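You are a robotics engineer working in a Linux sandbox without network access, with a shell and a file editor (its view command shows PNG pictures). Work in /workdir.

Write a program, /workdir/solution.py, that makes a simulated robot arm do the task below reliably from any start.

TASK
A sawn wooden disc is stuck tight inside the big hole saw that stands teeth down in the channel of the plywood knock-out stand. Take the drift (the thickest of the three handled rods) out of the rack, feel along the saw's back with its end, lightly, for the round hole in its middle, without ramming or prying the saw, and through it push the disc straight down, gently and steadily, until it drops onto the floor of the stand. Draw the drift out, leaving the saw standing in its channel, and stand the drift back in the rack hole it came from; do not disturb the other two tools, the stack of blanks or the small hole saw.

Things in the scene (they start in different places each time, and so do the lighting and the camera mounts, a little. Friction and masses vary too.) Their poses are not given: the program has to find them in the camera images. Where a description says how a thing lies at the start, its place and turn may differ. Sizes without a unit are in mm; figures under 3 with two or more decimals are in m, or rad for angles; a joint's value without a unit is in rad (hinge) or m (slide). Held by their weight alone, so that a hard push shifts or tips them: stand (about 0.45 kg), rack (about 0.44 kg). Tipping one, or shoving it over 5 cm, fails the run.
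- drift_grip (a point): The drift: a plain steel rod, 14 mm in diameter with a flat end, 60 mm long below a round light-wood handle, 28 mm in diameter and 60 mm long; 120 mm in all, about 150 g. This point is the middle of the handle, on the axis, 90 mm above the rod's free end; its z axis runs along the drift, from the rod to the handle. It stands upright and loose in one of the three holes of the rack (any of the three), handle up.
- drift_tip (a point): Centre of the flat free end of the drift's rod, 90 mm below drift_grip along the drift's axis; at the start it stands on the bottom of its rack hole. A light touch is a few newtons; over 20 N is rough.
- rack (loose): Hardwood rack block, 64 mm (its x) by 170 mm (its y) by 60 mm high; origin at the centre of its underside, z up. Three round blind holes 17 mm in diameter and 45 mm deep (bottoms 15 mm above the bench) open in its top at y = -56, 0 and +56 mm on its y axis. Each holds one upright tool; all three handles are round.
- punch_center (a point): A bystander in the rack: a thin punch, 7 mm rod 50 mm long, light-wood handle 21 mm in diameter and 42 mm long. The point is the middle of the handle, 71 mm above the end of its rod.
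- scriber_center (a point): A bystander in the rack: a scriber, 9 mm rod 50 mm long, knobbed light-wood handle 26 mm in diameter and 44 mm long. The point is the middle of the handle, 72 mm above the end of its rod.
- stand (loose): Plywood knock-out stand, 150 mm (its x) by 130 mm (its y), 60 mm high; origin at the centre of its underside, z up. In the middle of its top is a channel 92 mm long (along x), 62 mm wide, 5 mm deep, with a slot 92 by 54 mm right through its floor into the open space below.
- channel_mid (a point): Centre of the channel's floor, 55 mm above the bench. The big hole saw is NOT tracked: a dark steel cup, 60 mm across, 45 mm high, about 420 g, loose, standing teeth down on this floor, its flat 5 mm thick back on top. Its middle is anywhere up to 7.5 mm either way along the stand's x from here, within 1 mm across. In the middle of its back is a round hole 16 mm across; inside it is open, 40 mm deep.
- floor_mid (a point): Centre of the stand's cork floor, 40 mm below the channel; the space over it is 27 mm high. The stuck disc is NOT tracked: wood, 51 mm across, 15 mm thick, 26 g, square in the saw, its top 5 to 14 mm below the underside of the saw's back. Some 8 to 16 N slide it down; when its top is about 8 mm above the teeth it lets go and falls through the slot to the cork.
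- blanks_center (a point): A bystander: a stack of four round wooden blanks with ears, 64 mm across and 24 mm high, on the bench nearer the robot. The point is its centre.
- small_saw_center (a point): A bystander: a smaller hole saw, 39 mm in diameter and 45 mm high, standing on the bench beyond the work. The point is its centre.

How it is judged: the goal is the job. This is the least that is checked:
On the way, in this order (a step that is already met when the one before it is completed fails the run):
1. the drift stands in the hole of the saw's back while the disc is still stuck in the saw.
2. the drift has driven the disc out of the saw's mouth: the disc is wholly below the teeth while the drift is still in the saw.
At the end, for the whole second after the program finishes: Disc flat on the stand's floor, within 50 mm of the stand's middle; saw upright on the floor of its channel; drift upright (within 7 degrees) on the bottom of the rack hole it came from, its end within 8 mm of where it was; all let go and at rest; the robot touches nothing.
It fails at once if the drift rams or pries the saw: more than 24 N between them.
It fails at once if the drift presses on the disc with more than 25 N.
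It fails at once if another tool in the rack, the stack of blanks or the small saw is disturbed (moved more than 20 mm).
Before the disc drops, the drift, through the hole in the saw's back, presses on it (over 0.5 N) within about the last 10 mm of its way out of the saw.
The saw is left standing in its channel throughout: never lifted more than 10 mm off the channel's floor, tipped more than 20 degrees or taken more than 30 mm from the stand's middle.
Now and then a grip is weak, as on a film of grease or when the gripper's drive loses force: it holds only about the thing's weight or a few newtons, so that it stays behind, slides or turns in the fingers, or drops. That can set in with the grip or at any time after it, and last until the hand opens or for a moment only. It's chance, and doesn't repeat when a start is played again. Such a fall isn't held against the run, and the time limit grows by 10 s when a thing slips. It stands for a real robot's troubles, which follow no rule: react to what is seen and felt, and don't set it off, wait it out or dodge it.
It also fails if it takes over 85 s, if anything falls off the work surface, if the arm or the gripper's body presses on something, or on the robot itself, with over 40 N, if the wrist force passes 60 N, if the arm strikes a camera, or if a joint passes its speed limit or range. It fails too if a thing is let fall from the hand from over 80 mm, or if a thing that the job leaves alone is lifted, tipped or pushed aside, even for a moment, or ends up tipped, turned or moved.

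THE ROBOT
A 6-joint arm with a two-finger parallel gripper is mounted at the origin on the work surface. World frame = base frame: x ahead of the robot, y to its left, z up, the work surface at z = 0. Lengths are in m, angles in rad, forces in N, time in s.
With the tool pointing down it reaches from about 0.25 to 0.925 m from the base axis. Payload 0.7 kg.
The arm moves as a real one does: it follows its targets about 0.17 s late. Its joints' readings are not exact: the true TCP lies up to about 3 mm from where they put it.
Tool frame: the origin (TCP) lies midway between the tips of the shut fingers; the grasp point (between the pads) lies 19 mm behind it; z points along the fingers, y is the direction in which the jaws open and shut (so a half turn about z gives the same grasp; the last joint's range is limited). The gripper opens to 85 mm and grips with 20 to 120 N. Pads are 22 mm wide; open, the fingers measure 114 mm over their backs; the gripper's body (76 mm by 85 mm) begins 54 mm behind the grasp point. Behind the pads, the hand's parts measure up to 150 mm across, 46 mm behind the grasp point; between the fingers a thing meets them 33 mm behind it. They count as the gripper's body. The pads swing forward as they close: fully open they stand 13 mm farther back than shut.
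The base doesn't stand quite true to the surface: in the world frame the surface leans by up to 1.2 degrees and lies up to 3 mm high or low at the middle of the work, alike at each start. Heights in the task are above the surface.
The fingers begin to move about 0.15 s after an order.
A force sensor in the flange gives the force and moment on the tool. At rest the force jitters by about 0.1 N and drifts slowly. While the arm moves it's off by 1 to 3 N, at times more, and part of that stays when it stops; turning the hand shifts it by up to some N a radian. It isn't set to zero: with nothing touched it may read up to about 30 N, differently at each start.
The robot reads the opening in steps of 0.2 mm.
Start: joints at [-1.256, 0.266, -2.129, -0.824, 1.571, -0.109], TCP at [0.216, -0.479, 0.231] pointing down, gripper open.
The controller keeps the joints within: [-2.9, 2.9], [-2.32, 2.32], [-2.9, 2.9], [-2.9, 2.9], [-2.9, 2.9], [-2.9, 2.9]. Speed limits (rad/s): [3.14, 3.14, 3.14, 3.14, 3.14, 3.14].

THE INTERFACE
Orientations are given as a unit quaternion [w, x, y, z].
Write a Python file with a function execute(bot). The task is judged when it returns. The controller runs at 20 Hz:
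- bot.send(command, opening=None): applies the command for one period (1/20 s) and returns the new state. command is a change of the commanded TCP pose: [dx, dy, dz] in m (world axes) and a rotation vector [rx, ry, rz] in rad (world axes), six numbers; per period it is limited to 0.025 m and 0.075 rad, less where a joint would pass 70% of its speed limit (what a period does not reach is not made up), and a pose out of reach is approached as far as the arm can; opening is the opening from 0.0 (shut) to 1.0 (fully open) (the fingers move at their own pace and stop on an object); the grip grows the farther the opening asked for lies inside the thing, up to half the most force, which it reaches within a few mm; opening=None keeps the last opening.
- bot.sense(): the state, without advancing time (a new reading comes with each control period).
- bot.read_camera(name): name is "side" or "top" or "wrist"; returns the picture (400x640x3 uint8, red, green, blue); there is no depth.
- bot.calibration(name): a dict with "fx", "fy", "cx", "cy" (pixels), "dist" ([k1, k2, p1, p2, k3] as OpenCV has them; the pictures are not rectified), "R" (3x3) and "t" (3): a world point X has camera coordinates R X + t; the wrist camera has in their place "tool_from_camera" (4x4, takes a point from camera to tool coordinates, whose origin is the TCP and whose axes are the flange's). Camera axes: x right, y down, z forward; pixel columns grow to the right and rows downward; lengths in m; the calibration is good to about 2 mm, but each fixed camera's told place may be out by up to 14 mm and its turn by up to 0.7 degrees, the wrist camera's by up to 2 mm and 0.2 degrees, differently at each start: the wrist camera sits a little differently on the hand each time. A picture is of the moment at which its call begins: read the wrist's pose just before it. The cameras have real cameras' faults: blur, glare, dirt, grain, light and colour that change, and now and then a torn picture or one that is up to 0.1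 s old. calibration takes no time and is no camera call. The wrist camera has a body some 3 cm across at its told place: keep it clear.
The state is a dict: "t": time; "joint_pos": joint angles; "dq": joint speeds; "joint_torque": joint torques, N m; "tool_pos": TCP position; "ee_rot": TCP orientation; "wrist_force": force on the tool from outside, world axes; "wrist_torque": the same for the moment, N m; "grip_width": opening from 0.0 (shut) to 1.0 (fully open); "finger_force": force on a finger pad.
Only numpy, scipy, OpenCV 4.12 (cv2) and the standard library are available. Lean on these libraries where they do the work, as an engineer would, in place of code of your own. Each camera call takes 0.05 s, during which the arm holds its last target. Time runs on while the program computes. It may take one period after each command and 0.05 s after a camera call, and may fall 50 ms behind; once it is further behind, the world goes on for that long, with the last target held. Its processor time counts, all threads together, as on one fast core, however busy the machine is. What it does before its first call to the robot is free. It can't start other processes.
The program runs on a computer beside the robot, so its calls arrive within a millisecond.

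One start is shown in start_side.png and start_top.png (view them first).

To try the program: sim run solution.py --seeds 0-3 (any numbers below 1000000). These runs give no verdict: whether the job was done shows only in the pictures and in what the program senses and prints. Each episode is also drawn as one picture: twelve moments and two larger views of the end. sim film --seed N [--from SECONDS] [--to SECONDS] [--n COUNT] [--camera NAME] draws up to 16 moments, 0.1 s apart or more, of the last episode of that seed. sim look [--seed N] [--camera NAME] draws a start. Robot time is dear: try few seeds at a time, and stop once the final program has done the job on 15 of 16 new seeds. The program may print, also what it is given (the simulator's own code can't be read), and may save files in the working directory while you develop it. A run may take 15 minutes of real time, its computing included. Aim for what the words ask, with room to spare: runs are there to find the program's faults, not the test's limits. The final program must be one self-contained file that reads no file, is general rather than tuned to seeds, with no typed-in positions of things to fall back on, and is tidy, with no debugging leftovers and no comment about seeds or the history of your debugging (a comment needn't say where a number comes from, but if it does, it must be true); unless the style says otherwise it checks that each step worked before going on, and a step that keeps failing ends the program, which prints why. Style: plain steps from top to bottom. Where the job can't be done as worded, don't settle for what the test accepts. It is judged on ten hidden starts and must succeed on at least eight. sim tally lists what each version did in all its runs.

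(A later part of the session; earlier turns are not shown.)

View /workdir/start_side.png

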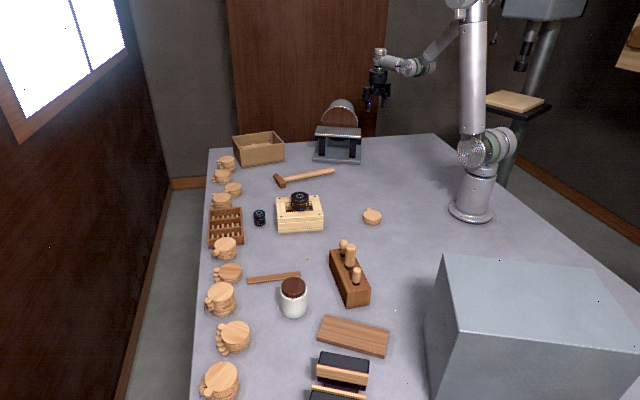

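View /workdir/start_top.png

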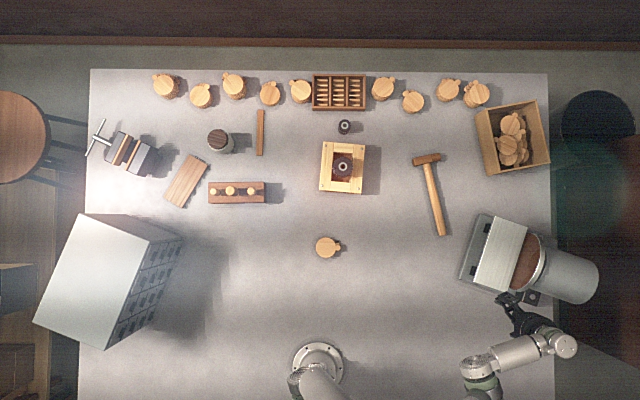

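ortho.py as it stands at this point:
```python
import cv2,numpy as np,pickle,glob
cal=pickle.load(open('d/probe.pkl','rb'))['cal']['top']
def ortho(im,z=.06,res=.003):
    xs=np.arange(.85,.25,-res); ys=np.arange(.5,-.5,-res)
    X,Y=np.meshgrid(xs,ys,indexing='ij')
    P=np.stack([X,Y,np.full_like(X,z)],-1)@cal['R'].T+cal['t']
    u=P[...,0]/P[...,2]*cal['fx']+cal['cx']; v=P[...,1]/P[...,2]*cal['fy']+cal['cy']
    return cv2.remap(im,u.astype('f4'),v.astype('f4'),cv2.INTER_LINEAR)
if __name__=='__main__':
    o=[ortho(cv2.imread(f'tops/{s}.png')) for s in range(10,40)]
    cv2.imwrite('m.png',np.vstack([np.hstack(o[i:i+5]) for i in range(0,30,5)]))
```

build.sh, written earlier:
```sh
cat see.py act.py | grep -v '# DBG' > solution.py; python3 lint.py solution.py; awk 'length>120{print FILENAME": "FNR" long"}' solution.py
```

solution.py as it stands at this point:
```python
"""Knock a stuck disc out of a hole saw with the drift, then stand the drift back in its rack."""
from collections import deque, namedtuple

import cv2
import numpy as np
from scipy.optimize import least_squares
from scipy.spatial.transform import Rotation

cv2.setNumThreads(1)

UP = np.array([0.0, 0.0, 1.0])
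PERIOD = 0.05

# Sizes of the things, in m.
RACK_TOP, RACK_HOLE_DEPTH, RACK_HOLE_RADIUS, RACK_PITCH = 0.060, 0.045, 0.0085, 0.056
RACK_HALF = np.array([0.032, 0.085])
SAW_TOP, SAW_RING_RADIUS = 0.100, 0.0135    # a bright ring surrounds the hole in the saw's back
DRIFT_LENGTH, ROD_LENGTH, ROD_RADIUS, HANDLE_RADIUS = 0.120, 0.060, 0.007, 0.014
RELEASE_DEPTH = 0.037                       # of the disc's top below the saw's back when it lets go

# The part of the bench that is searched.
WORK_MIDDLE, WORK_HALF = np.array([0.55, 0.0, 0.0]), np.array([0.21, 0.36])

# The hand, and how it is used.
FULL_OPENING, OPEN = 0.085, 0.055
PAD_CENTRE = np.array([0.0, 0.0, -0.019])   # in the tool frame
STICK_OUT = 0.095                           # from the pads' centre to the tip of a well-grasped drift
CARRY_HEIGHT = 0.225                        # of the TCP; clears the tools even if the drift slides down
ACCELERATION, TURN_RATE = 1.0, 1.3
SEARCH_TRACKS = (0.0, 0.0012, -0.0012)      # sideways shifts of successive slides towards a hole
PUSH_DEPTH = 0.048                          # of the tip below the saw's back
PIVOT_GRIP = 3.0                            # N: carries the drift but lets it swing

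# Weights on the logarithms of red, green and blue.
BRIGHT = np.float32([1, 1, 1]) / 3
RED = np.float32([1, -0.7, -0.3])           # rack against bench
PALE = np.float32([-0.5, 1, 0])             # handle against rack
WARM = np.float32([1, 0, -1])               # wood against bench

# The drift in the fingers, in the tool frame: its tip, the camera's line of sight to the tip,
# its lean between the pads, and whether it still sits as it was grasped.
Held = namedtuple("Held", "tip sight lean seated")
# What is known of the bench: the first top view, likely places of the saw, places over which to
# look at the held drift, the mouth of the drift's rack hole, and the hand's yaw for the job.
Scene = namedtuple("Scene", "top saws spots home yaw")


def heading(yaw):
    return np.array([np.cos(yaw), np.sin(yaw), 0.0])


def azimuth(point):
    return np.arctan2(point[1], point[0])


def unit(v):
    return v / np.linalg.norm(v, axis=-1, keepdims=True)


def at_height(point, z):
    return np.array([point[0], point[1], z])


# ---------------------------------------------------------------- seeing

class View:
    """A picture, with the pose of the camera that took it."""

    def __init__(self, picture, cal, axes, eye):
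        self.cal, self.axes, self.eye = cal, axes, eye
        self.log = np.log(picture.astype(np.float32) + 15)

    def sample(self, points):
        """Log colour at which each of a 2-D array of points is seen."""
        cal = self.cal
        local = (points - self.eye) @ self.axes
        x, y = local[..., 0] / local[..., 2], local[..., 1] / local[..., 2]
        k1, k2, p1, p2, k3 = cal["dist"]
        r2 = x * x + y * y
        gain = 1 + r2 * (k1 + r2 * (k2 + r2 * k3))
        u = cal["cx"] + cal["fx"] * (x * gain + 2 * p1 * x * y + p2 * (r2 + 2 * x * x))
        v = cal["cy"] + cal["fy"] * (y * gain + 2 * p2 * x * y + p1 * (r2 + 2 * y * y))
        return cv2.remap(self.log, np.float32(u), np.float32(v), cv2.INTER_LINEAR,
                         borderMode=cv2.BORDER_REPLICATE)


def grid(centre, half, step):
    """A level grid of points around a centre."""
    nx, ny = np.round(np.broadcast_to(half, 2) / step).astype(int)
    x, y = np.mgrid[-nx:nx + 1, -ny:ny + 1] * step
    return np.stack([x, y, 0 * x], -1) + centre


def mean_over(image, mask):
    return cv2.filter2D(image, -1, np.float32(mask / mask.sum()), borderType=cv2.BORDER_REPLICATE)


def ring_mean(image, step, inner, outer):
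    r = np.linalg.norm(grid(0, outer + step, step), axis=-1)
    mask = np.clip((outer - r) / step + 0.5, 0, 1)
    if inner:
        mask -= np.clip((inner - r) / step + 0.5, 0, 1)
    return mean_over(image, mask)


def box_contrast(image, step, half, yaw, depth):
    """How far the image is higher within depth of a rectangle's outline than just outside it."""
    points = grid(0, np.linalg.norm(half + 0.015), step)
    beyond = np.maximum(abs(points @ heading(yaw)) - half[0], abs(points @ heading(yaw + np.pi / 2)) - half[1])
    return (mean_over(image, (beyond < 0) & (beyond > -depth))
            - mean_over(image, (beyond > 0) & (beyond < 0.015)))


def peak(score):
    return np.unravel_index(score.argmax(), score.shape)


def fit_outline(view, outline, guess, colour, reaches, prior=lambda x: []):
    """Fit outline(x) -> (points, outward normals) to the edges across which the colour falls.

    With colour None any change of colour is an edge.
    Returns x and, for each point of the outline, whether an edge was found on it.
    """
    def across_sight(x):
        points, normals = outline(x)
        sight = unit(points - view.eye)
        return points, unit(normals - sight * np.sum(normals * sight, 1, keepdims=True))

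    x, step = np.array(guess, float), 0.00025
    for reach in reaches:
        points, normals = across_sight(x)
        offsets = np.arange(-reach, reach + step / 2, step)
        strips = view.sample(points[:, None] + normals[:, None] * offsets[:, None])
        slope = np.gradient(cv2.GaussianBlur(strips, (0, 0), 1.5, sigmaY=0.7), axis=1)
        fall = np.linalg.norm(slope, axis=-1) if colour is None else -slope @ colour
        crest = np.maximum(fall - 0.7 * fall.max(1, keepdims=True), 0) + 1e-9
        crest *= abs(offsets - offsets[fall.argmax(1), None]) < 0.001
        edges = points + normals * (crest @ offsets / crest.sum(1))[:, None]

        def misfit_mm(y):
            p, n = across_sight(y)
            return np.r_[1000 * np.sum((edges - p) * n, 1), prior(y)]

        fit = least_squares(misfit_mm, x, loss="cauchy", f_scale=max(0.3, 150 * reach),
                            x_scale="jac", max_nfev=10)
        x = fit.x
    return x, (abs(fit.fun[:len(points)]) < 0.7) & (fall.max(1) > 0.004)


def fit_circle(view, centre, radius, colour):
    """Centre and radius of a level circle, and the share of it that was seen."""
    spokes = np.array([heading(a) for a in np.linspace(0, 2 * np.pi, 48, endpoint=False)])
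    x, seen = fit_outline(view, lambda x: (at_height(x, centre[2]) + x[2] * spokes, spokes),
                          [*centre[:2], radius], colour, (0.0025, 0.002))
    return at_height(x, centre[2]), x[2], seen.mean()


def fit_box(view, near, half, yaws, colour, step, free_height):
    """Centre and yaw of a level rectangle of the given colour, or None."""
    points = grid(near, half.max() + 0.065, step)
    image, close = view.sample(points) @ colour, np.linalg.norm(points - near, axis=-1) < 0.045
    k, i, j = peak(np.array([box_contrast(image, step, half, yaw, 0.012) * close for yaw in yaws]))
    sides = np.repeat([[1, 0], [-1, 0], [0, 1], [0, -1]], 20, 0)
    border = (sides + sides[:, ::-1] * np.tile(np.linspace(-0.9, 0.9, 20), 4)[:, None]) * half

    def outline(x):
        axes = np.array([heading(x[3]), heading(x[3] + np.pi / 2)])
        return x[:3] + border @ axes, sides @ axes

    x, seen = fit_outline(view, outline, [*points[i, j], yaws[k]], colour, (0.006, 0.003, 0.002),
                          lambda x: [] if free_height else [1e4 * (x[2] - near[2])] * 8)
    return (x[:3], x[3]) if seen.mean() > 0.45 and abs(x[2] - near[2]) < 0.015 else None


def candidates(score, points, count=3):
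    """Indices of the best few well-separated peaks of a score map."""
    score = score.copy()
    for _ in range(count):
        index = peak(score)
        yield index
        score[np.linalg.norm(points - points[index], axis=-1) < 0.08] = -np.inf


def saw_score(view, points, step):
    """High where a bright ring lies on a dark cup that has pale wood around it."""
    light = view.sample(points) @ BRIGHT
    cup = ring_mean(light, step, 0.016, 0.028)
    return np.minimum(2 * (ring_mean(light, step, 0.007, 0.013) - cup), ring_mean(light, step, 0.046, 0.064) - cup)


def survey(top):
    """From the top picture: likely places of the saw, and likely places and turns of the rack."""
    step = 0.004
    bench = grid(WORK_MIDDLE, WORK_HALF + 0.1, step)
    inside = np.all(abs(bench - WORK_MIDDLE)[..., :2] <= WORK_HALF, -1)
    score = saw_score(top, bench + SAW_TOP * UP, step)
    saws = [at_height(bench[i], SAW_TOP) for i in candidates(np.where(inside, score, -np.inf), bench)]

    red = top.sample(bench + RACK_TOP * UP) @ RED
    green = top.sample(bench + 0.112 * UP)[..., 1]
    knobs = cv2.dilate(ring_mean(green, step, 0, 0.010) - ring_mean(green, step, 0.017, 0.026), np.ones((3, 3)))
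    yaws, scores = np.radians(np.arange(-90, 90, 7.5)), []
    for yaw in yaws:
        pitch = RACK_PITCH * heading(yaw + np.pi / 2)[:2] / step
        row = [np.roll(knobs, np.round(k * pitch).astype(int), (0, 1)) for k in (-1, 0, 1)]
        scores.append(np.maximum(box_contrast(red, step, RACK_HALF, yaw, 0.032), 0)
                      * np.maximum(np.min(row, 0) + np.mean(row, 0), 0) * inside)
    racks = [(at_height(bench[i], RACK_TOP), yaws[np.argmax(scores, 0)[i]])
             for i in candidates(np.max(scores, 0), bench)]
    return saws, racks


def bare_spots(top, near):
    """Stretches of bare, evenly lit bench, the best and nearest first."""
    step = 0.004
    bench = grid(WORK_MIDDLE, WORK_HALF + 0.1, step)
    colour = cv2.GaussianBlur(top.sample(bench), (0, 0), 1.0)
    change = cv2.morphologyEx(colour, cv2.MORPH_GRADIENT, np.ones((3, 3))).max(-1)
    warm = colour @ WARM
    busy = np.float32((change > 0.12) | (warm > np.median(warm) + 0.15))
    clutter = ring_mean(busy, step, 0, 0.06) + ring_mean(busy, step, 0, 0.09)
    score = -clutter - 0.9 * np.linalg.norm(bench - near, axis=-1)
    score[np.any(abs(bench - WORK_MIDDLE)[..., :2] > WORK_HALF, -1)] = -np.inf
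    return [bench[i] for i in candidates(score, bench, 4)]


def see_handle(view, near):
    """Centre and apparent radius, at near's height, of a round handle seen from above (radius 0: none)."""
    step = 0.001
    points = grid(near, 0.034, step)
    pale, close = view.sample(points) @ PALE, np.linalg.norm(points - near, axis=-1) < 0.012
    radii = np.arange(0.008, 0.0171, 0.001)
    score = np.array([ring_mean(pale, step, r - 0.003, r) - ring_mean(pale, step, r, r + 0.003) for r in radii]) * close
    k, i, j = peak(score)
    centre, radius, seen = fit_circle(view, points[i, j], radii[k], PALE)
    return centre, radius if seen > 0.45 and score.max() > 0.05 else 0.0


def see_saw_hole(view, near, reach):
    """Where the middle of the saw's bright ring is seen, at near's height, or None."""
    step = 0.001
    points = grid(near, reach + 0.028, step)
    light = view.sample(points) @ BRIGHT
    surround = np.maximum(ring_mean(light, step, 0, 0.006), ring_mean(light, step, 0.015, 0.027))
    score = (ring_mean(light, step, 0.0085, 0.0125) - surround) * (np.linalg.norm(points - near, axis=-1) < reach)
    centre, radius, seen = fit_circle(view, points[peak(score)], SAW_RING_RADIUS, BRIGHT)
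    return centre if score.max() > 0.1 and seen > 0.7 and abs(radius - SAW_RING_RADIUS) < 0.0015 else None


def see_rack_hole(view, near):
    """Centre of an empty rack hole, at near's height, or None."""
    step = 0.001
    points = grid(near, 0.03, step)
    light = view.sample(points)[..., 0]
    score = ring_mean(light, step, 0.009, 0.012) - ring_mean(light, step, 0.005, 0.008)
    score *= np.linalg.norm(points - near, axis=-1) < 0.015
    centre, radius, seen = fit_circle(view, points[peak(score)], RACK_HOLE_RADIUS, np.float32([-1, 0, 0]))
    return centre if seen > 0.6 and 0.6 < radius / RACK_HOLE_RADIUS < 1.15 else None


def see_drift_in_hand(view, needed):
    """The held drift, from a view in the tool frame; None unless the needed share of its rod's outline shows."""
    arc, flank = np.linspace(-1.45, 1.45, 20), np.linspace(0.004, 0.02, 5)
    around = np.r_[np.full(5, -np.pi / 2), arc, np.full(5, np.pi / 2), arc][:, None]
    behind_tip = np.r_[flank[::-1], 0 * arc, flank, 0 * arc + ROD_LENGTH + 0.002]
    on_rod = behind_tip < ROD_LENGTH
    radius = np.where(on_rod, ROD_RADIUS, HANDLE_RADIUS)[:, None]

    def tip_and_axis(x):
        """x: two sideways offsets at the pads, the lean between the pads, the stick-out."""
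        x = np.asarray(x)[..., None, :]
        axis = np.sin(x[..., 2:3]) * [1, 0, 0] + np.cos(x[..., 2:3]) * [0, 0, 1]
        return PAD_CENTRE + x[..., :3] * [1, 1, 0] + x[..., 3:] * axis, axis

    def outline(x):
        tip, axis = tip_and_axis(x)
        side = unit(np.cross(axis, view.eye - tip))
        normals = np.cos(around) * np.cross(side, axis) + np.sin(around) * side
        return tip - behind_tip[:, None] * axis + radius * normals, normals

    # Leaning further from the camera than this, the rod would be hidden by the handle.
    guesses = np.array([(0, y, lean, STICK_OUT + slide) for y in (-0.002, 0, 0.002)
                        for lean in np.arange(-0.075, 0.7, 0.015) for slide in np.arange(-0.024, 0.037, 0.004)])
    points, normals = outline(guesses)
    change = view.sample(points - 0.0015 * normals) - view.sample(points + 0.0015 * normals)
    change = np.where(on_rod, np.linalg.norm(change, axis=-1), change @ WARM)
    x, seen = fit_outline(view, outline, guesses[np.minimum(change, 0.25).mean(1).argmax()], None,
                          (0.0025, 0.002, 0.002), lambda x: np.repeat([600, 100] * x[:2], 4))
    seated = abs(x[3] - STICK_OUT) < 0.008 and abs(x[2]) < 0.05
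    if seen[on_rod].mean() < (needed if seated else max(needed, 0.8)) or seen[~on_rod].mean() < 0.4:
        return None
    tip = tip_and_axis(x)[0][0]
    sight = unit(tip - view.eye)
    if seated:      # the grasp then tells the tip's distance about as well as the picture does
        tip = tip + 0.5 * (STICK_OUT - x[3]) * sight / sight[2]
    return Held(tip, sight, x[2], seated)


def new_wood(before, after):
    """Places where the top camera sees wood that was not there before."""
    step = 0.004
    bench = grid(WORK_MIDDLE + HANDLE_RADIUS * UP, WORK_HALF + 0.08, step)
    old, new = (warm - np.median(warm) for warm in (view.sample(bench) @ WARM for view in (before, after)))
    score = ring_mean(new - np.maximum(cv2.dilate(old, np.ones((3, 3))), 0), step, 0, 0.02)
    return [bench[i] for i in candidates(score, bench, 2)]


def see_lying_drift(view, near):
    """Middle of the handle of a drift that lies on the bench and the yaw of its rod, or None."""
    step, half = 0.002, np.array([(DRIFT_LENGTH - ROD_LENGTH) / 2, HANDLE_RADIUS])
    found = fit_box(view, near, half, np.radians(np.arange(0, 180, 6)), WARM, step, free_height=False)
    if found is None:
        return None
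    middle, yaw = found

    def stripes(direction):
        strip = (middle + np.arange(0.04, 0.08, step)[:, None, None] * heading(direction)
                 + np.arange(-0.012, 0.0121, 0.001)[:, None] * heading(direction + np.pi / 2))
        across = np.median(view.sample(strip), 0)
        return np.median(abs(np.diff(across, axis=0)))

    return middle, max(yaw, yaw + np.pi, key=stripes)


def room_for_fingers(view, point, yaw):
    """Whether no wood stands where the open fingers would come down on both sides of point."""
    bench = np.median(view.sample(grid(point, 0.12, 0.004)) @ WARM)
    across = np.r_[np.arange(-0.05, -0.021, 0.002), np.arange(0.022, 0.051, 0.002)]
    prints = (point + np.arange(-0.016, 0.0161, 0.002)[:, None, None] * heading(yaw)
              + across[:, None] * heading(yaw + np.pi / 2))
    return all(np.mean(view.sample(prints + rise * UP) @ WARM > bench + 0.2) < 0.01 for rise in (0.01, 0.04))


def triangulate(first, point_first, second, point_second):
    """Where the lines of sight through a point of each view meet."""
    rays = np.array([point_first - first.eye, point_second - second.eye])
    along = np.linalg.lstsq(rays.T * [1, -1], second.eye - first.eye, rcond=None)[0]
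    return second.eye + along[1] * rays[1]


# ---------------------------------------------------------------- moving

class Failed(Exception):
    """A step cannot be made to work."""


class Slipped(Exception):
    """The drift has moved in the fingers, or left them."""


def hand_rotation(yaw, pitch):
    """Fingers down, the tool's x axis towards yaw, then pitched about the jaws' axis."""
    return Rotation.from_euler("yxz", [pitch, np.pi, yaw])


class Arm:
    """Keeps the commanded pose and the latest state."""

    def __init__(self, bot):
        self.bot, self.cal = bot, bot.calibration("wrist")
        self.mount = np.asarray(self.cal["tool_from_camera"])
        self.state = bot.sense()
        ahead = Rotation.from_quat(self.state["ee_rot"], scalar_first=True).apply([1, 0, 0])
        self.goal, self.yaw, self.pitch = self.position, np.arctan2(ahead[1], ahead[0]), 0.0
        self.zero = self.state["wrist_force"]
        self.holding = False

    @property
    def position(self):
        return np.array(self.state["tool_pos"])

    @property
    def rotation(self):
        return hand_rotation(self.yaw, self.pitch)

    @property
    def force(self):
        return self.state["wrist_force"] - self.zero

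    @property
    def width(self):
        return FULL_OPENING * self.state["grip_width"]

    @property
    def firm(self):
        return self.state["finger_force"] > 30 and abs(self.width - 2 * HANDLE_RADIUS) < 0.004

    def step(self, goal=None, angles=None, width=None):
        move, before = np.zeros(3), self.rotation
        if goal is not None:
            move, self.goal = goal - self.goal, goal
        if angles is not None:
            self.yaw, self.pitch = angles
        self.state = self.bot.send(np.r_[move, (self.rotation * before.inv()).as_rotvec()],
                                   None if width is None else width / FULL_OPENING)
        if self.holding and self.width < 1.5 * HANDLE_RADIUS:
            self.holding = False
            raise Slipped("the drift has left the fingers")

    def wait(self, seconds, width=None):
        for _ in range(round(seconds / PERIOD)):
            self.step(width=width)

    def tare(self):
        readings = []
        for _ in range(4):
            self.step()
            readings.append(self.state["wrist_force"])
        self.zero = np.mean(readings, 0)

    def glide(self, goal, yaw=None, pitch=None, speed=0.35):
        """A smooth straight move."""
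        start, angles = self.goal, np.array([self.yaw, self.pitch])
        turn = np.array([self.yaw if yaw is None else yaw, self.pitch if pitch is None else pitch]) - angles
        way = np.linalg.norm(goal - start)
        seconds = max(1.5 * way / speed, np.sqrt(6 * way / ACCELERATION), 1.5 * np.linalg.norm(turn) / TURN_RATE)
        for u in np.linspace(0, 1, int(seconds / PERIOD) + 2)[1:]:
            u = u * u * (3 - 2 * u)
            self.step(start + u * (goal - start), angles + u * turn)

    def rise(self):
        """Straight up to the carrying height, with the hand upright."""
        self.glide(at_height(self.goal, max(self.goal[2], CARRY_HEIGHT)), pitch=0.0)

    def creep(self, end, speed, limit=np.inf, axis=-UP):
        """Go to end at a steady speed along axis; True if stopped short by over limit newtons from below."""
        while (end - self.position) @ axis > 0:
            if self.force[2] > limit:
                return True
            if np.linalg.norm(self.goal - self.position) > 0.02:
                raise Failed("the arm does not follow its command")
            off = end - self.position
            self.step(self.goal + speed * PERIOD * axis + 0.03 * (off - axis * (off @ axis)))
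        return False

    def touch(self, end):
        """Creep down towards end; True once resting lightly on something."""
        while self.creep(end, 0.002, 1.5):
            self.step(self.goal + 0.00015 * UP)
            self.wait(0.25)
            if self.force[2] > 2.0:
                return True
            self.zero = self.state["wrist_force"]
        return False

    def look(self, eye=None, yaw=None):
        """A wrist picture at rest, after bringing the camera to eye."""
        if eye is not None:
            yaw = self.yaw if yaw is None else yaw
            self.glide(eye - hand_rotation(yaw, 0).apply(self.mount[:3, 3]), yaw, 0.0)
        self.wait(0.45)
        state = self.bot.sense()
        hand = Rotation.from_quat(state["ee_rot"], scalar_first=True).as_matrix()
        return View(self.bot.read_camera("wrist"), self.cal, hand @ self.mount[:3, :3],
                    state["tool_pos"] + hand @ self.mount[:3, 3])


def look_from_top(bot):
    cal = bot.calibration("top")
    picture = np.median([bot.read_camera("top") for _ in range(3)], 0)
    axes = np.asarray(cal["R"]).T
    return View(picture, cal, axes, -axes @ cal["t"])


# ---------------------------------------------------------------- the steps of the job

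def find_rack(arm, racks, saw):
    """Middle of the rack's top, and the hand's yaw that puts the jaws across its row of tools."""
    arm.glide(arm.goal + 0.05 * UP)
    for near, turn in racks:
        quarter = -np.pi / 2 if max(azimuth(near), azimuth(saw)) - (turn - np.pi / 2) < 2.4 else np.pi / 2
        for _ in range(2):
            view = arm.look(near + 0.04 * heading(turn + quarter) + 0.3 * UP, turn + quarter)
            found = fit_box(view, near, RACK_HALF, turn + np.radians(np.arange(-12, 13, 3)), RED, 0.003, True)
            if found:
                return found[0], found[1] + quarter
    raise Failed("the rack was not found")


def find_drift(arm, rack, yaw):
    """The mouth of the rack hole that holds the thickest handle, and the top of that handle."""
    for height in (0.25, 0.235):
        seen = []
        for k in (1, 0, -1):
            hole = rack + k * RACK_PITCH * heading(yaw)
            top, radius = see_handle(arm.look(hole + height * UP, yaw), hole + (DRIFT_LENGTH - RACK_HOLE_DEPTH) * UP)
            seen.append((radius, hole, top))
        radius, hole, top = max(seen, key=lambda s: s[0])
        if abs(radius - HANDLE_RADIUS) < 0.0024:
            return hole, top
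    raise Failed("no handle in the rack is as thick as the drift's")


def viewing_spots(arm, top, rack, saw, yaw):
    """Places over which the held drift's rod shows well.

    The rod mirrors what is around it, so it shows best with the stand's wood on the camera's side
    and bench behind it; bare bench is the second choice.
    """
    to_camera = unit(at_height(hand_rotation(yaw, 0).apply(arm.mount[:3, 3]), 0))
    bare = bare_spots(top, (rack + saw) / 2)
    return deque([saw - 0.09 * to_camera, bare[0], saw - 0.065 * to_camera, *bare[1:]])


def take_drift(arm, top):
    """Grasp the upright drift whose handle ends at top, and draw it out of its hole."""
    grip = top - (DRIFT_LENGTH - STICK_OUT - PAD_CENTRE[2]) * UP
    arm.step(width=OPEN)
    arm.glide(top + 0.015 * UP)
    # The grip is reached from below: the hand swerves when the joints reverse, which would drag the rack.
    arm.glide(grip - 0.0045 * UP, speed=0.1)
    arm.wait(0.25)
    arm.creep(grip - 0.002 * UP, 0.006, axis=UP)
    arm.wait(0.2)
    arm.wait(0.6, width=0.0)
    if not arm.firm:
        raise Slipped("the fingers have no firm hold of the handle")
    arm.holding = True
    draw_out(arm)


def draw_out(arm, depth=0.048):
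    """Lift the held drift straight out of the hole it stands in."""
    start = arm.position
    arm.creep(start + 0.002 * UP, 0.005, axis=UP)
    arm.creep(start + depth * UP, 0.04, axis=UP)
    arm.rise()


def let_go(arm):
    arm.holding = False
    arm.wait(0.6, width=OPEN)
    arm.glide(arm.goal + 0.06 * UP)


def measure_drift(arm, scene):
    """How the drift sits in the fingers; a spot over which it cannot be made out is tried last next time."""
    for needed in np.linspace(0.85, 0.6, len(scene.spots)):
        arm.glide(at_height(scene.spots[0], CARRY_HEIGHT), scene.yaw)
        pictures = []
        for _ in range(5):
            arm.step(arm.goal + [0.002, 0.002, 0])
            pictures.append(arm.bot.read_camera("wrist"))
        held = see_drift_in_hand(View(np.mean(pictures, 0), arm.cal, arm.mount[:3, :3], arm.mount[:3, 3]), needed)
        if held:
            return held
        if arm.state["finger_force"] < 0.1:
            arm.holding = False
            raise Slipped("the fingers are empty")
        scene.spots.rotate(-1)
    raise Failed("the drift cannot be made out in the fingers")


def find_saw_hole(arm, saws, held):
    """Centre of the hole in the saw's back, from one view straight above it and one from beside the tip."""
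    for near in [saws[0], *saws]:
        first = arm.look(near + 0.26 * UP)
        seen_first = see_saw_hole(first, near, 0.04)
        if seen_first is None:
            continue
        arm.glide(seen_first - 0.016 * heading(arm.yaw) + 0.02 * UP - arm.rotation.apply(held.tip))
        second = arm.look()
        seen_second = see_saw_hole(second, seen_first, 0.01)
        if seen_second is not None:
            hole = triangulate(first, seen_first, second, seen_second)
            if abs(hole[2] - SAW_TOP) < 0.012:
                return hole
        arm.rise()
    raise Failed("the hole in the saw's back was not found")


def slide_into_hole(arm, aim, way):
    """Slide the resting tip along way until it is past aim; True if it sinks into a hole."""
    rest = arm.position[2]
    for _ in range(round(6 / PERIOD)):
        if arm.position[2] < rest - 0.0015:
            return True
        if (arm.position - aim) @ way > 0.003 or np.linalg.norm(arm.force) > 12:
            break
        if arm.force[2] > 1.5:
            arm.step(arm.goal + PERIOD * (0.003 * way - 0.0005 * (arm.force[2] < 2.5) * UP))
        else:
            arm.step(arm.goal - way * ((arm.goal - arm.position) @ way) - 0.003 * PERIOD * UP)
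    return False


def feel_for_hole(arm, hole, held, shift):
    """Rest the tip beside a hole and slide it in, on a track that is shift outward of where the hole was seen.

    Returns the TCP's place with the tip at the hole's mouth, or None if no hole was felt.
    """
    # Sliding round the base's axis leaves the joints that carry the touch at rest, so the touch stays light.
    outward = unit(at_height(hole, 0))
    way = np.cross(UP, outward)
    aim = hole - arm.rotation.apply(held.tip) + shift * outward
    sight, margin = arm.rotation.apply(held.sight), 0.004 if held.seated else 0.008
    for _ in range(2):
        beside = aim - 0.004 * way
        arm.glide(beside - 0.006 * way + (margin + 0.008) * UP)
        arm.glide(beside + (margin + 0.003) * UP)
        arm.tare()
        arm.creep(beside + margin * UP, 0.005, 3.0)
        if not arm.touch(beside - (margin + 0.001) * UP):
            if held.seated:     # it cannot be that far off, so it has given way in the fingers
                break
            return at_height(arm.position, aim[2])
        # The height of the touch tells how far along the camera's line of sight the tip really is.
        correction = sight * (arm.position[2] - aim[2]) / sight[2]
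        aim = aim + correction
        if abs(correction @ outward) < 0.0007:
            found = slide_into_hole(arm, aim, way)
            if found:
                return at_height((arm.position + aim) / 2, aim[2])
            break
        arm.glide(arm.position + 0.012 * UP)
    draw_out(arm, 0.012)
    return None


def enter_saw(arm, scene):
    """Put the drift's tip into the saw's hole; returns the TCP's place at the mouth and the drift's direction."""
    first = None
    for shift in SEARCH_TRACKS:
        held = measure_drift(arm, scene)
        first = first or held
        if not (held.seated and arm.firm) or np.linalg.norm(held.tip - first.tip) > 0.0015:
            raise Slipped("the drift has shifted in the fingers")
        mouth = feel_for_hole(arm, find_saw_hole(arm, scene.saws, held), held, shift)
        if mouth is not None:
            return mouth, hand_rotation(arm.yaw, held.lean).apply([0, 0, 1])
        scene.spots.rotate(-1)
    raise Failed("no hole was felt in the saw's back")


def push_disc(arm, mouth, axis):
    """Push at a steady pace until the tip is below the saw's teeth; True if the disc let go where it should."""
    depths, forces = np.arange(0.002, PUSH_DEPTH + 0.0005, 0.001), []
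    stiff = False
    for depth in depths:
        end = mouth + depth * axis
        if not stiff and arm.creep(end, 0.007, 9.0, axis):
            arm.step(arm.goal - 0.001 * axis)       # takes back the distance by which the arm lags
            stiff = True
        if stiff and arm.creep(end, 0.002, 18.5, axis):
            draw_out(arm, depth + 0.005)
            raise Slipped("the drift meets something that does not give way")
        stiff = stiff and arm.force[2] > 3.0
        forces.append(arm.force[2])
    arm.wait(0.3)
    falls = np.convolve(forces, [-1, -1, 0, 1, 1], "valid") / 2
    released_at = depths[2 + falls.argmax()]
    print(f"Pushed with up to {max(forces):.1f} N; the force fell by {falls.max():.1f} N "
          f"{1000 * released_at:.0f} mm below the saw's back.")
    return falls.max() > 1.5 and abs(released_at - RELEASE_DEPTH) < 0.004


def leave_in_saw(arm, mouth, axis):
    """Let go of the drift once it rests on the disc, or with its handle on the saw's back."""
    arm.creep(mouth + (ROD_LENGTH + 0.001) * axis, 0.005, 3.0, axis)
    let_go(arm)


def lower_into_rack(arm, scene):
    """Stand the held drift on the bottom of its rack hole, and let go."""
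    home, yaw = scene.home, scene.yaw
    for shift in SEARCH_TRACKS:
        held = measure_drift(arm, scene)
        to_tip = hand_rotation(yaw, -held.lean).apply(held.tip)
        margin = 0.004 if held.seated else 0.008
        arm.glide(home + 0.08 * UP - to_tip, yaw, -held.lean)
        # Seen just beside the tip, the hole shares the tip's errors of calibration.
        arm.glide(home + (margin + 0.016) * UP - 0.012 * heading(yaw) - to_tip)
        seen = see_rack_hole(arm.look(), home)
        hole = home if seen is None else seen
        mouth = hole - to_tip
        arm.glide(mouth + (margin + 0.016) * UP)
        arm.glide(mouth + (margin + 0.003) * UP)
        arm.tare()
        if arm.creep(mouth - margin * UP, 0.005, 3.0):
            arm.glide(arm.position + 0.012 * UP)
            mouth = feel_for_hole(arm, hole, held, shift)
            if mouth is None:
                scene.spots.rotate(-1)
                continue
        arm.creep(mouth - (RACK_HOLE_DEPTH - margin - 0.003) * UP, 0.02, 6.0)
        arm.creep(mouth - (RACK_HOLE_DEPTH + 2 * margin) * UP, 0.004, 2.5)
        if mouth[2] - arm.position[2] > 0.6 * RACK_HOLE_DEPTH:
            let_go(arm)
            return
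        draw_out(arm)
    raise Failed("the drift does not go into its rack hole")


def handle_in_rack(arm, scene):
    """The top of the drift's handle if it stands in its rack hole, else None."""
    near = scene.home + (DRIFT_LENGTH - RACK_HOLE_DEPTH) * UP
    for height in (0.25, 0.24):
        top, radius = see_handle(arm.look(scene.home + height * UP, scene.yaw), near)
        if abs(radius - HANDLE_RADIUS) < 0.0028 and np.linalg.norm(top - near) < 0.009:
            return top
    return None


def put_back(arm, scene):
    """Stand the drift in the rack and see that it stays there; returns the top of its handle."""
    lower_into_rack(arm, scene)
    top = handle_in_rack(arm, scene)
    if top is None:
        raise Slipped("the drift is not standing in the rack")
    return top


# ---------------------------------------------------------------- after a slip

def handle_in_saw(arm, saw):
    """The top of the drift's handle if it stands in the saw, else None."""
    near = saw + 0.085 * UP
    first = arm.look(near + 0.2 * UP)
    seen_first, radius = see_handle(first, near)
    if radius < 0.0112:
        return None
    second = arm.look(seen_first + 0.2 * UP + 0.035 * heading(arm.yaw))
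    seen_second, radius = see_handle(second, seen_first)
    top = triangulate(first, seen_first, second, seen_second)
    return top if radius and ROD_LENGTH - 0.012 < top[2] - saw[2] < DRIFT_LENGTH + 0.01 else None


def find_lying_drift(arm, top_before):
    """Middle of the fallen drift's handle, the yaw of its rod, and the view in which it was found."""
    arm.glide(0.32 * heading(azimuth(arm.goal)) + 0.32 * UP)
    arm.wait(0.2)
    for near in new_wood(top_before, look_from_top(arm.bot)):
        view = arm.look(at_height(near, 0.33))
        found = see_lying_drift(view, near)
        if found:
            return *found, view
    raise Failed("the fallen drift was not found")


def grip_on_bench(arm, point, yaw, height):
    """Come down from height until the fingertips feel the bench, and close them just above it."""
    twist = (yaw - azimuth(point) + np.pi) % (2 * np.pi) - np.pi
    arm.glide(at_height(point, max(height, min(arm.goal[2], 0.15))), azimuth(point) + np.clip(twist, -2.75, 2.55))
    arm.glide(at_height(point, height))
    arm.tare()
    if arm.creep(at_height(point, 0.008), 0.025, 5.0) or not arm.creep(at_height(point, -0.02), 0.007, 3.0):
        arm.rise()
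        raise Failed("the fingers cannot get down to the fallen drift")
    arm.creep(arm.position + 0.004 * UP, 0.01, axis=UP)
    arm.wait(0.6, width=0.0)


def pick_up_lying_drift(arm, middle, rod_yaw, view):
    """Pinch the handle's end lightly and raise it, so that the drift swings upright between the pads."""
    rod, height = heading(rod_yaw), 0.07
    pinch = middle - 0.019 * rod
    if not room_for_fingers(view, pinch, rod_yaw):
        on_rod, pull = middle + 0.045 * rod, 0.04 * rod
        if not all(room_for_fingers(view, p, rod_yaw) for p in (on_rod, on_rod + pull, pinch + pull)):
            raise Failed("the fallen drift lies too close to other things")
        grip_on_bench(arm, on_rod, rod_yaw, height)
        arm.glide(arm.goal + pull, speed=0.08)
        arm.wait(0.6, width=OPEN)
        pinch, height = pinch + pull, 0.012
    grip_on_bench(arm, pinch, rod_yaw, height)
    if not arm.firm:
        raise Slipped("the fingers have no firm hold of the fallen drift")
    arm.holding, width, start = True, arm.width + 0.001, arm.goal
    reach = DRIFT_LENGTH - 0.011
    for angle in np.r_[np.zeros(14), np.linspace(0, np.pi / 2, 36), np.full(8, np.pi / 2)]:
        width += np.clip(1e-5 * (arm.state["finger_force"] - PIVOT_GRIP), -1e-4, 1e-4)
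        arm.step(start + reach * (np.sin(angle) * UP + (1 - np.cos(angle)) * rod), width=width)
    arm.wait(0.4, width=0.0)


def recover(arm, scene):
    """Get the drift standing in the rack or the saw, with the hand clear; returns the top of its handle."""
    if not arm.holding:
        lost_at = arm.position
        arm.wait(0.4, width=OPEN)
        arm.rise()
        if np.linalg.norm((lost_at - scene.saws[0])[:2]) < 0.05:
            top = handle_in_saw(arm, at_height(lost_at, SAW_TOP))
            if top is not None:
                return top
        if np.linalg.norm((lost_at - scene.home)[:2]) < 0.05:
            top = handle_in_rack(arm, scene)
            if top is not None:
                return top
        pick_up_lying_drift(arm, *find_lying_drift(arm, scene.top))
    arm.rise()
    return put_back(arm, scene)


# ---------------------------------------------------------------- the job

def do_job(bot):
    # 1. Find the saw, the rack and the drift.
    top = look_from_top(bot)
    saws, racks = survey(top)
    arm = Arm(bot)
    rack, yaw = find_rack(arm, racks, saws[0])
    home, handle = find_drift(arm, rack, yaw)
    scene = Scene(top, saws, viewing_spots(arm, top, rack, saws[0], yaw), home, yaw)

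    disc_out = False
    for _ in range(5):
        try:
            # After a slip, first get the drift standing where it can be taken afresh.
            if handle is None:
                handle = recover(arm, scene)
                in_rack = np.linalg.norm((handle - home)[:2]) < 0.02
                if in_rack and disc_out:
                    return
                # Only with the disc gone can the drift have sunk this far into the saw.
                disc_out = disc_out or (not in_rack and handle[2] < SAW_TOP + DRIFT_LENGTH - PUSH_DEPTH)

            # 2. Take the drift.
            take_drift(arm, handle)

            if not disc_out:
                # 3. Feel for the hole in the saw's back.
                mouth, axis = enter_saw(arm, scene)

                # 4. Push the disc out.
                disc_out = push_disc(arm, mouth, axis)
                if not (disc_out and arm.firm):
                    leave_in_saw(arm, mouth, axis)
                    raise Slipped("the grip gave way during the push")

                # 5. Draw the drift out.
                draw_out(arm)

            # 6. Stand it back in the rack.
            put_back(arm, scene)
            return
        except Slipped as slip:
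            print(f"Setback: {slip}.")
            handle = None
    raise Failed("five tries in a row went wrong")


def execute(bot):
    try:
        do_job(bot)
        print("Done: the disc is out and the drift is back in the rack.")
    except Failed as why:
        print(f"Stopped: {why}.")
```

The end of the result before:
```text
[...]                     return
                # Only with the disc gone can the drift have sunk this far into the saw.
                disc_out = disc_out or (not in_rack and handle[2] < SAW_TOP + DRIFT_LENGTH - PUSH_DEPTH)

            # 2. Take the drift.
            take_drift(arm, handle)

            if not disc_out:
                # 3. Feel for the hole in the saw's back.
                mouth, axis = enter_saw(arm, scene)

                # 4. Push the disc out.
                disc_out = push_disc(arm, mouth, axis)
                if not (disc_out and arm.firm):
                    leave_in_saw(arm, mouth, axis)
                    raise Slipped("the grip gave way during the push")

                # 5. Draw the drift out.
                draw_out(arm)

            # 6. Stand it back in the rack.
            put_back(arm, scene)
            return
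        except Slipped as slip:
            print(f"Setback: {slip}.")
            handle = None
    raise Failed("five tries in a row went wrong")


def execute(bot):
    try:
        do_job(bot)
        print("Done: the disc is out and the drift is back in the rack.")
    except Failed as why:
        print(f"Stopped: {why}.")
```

```bash
cd /workdir; cat > t7.py <<'E'
from solution import *
import pickle,glob
from ortho import ortho,cal
O=[]
for f in sorted(glob.glob('tops/*'))[:36]:
    im=cv2.imread(f); ax=cal['R'].T; v=View(im[...,::-1],cal,ax,-ax@cal['t']); s,r=survey(v); o=ortho(im,.06,.004)
    P=lambda p:(int((.5-p[1])/.004),int((.85-p[0])/.004))
    cv2.circle(o,P(s[0]),6,(0,255,0),2); cv2.line(o,P(r[0][0]+.07*heading(r[0][1]+np.pi/2)),P(r[0][0]-.07*heading(r[0][1]+np.pi/2)),(255,0,0),2); O.append(o)
cv2.imwrite('m.png',np.vstack([np.hstack(O[i:i+6]) for i in range(0,36,6)]))
E
python3 t7.py; sim run solution.py --seeds 200-203
```

View /workdir/m.png

```text
seed 200: ran (47.1 s, 0.1 s of it while the program computed)
  peaks (forces smoothed over 0.04 s; joint_speed as a share of its limit): {'wrist_N': 4.0, 'joint_speed': 0.34}
  printed:
    Pushed with up to 5.6 N; the force fell by 5.1 N 36 mm below the saw's back.
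    Done: the disc is out and the drift is back in the rack.
seed 201: ran (45.56 s, 0.11 s of it while the program computed)
  peaks (forces smoothed over 0.04 s; joint_speed as a share of its limit): {'wrist_N': 4.19, 'joint_speed': 0.35}
  printed:
    Pushed with up to 5.7 N; the force fell by 4.5 N 37 mm below the saw's back.
    Done: the disc is out and the drift is back in the rack.
seed 202: ran (51.27 s, 0.12 s of it while the program computed)
  peaks (forces smoothed over 0.04 s; joint_speed as a share of its limit): {'wrist_N': 4.61, 'joint_speed': 0.32}
  printed:
    Pushed with up to 4.2 N; the force fell by 3.5 N 37 mm below the saw's back.
    Done: the disc is out and the drift is back in the rack.
seed 203: ran (46.1 s, 0.1 s of it while the program computed)
  peaks (forces smoothed over 0.04 s; joint_speed as a share of its limit): {'wrist_N': 5.02, 'joint_speed': 0.37}
  printed:
    Pushed with up to 4.7 N; the force fell by 3.4 N 36 mm below the saw's back.
    Done: the disc is out and the drift is back in the rack.
seed 200 drawn, picture: /workdir/pics/film_36_200.png
seed 201 drawn, picture: /workdir/pics/film_36_201.png
seed 202 drawn, picture: /workdir/pics/film_36_202.png
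seed 203 drawn, picture: /workdir/pics/film_36_203.png
4 run
```

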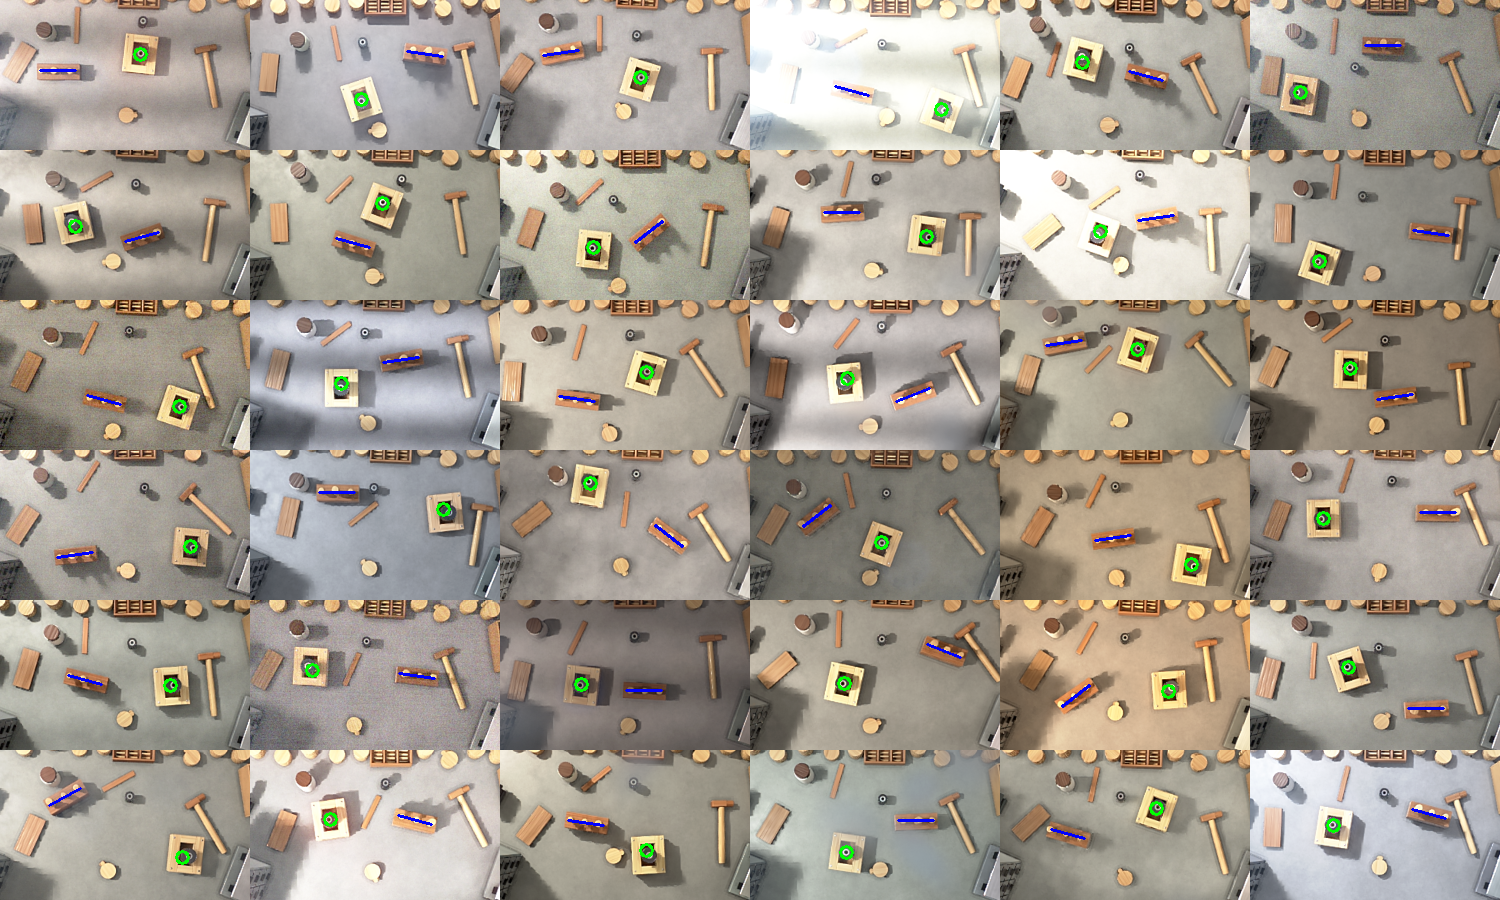

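View /workdir/pics/film_36_202.png

```bash
cd /workdir; sed -i 's/see_saw_hole(first, near, 0.04)/see_saw_hole(first, near, 0.055)/' act.py; sh build.sh
cat see.py act.py > chk.py; cat >> chk.py <<'E'

_job=do_job
def do_job(bot):
    global Arm
    keep=[]; A=Arm
    def Arm(b): keep.append(A(b)); return keep[0]
    saw=survey(look_from_top(bot))[0][0]
    _job(bot); arm=keep[0]; arm.rise(); ims=[]
    for d in ([.045,0,.2],[-.045,0,.2]):
        v=arm.look(saw+d); ims.append(np.exp(v.sample(grid(saw-.06*UP,.07,.0003)))-15)
    for d in ([0,.2,.19],[0,-.2,.19]):
        arm.rise(); v=arm.look(saw+d+[0,0,.03],-np.sign(d[1])*-np.pi/2); ims.append(np.exp(v.sample(grid(saw-.07*UP,.14,.0006)))-15)
    im=np.hstack(ims); cv2.imwrite('m.png',(255*(np.clip(im,0,255)/np.percentile(im,99.5)).clip(0,1)**.5).astype('u1')[...,::-1])
E
sim run chk.py --seeds 202
```

View /workdir/m.png

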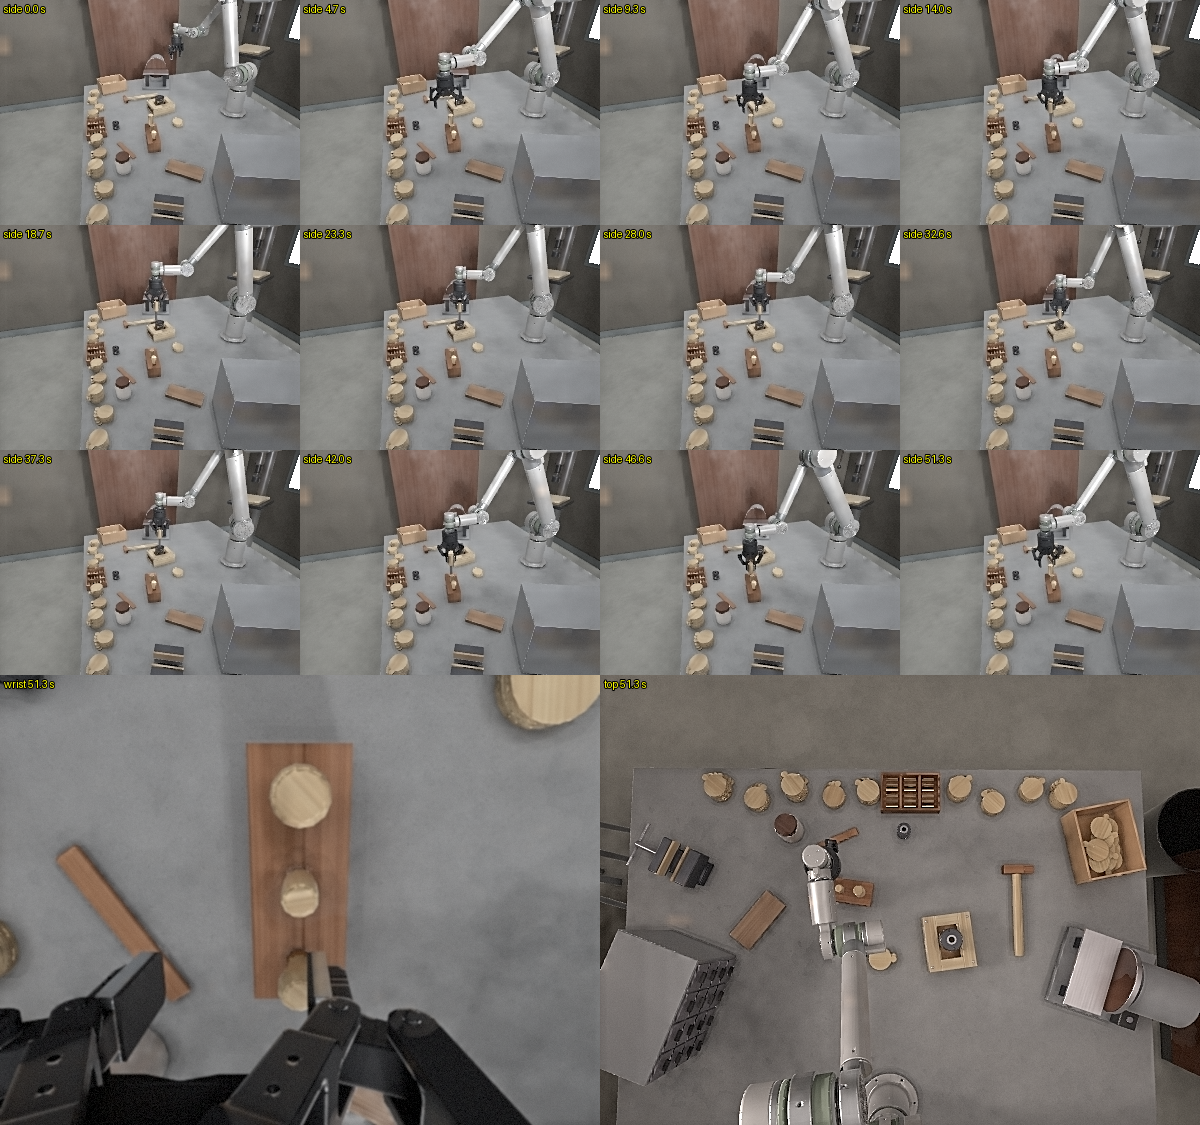

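```text
undefined set() unused {'__init__', 'execute', '_'}
seed 202: ran (64.48 s, 0.17 s of it while the program computed)
  peaks (forces smoothed over 0.04 s; joint_speed as a share of its limit): {'wrist_N': 4.84, 'joint_speed': 0.38}
  printed:
    box [ 0.58432339  0.13268077  0.05921506 -0.14854083] 0.925
    handle [-0.20798692  0.04745912  0.        ] 13.833184595322772 1.0 0.28974986
    handle [-0.07970364 -0.21581302  0.        ] 9.18813015091469 1.0 0.30680633
    handle [ 0.04990439 -0.29153906  0.        ] 11.17144454599499 1.0 0.2954514
    grasp 11.975 0.02667049180327869 58.840293288230896 [-0.6122199  -0.32667969  0.25180895]
    drift [-1.90689359e-02 -8.74943417e-01  3.20332360e-01  9.35029688e+01] [ 0.50365132 -0.87494342 74.50150766] 0.8 1.0
    drift [-4.60494958e-02 -5.20647885e-01  4.09720551e-01  9.29413004e+01] [ 0.61851658 -0.52064789 73.9389244 ] 0.7 0.9
    drift [-0.0943541  -0.78581279  0.20937691 93.80982575] [ 0.24843067 -0.78581279 74.80919947] 0.7333333333333333 0.95
    drift [-0.2137491  -0.85227912  0.40417171 93.91769434] [ 0.44870396 -0.85227912 74.91535799] 0.9 0.85
    saw [ 448.27656866 -164.06751189  100.        ] 13.19219978391125 0.9166666666666666 0.4929495
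    saw [ 448.44110674 -164.29743542  100.        ] 13.098674833693986 0.875 0.30691385
    hole [ 448.48431212 -164.23675298   99.68264258]
    touch 26.375 [ 0.29702911 -3.9440259   0.55417127] [-0.31540745 -0.20432108  3.05630112]
    slid True 27.825 [-0.5269062  -0.81082515 -1.54054581] [-0.04870835 -0.352791   -0.15391122]
    pushed 34.975 3.187411598042237 0.036000000000000004 4.084250327896976 [0.52022373 0.39309563 0.39838545] 60.71226954460144
    Pushed with up to 4.1 N; the force fell by 3.2 N 36 mm below the saw's back.
    drift [-0.24682658 -0.56501922  0.48281867 93.78255161] [ 0.54339037 -0.56501922 74.77922234] 0.9666666666666667 0.85
    rack hole [0.13302913 0.09431606 0.        ] 8.000839421136781 0.8958333333333334 0.6632838
    rack down 47.475 [  0.2903601    0.38300298 -44.11709064] [-0.52815989 -0.11181648  3.29540124]
    handle [-0.13912931  1.29795733  0.        ] 13.82528086763251 1.0 0.30043983
    Done: the disc is out and the drift is back in the rack.
seed 202 drawn, picture: /workdir/pics/film_37_202.png
1 run
```

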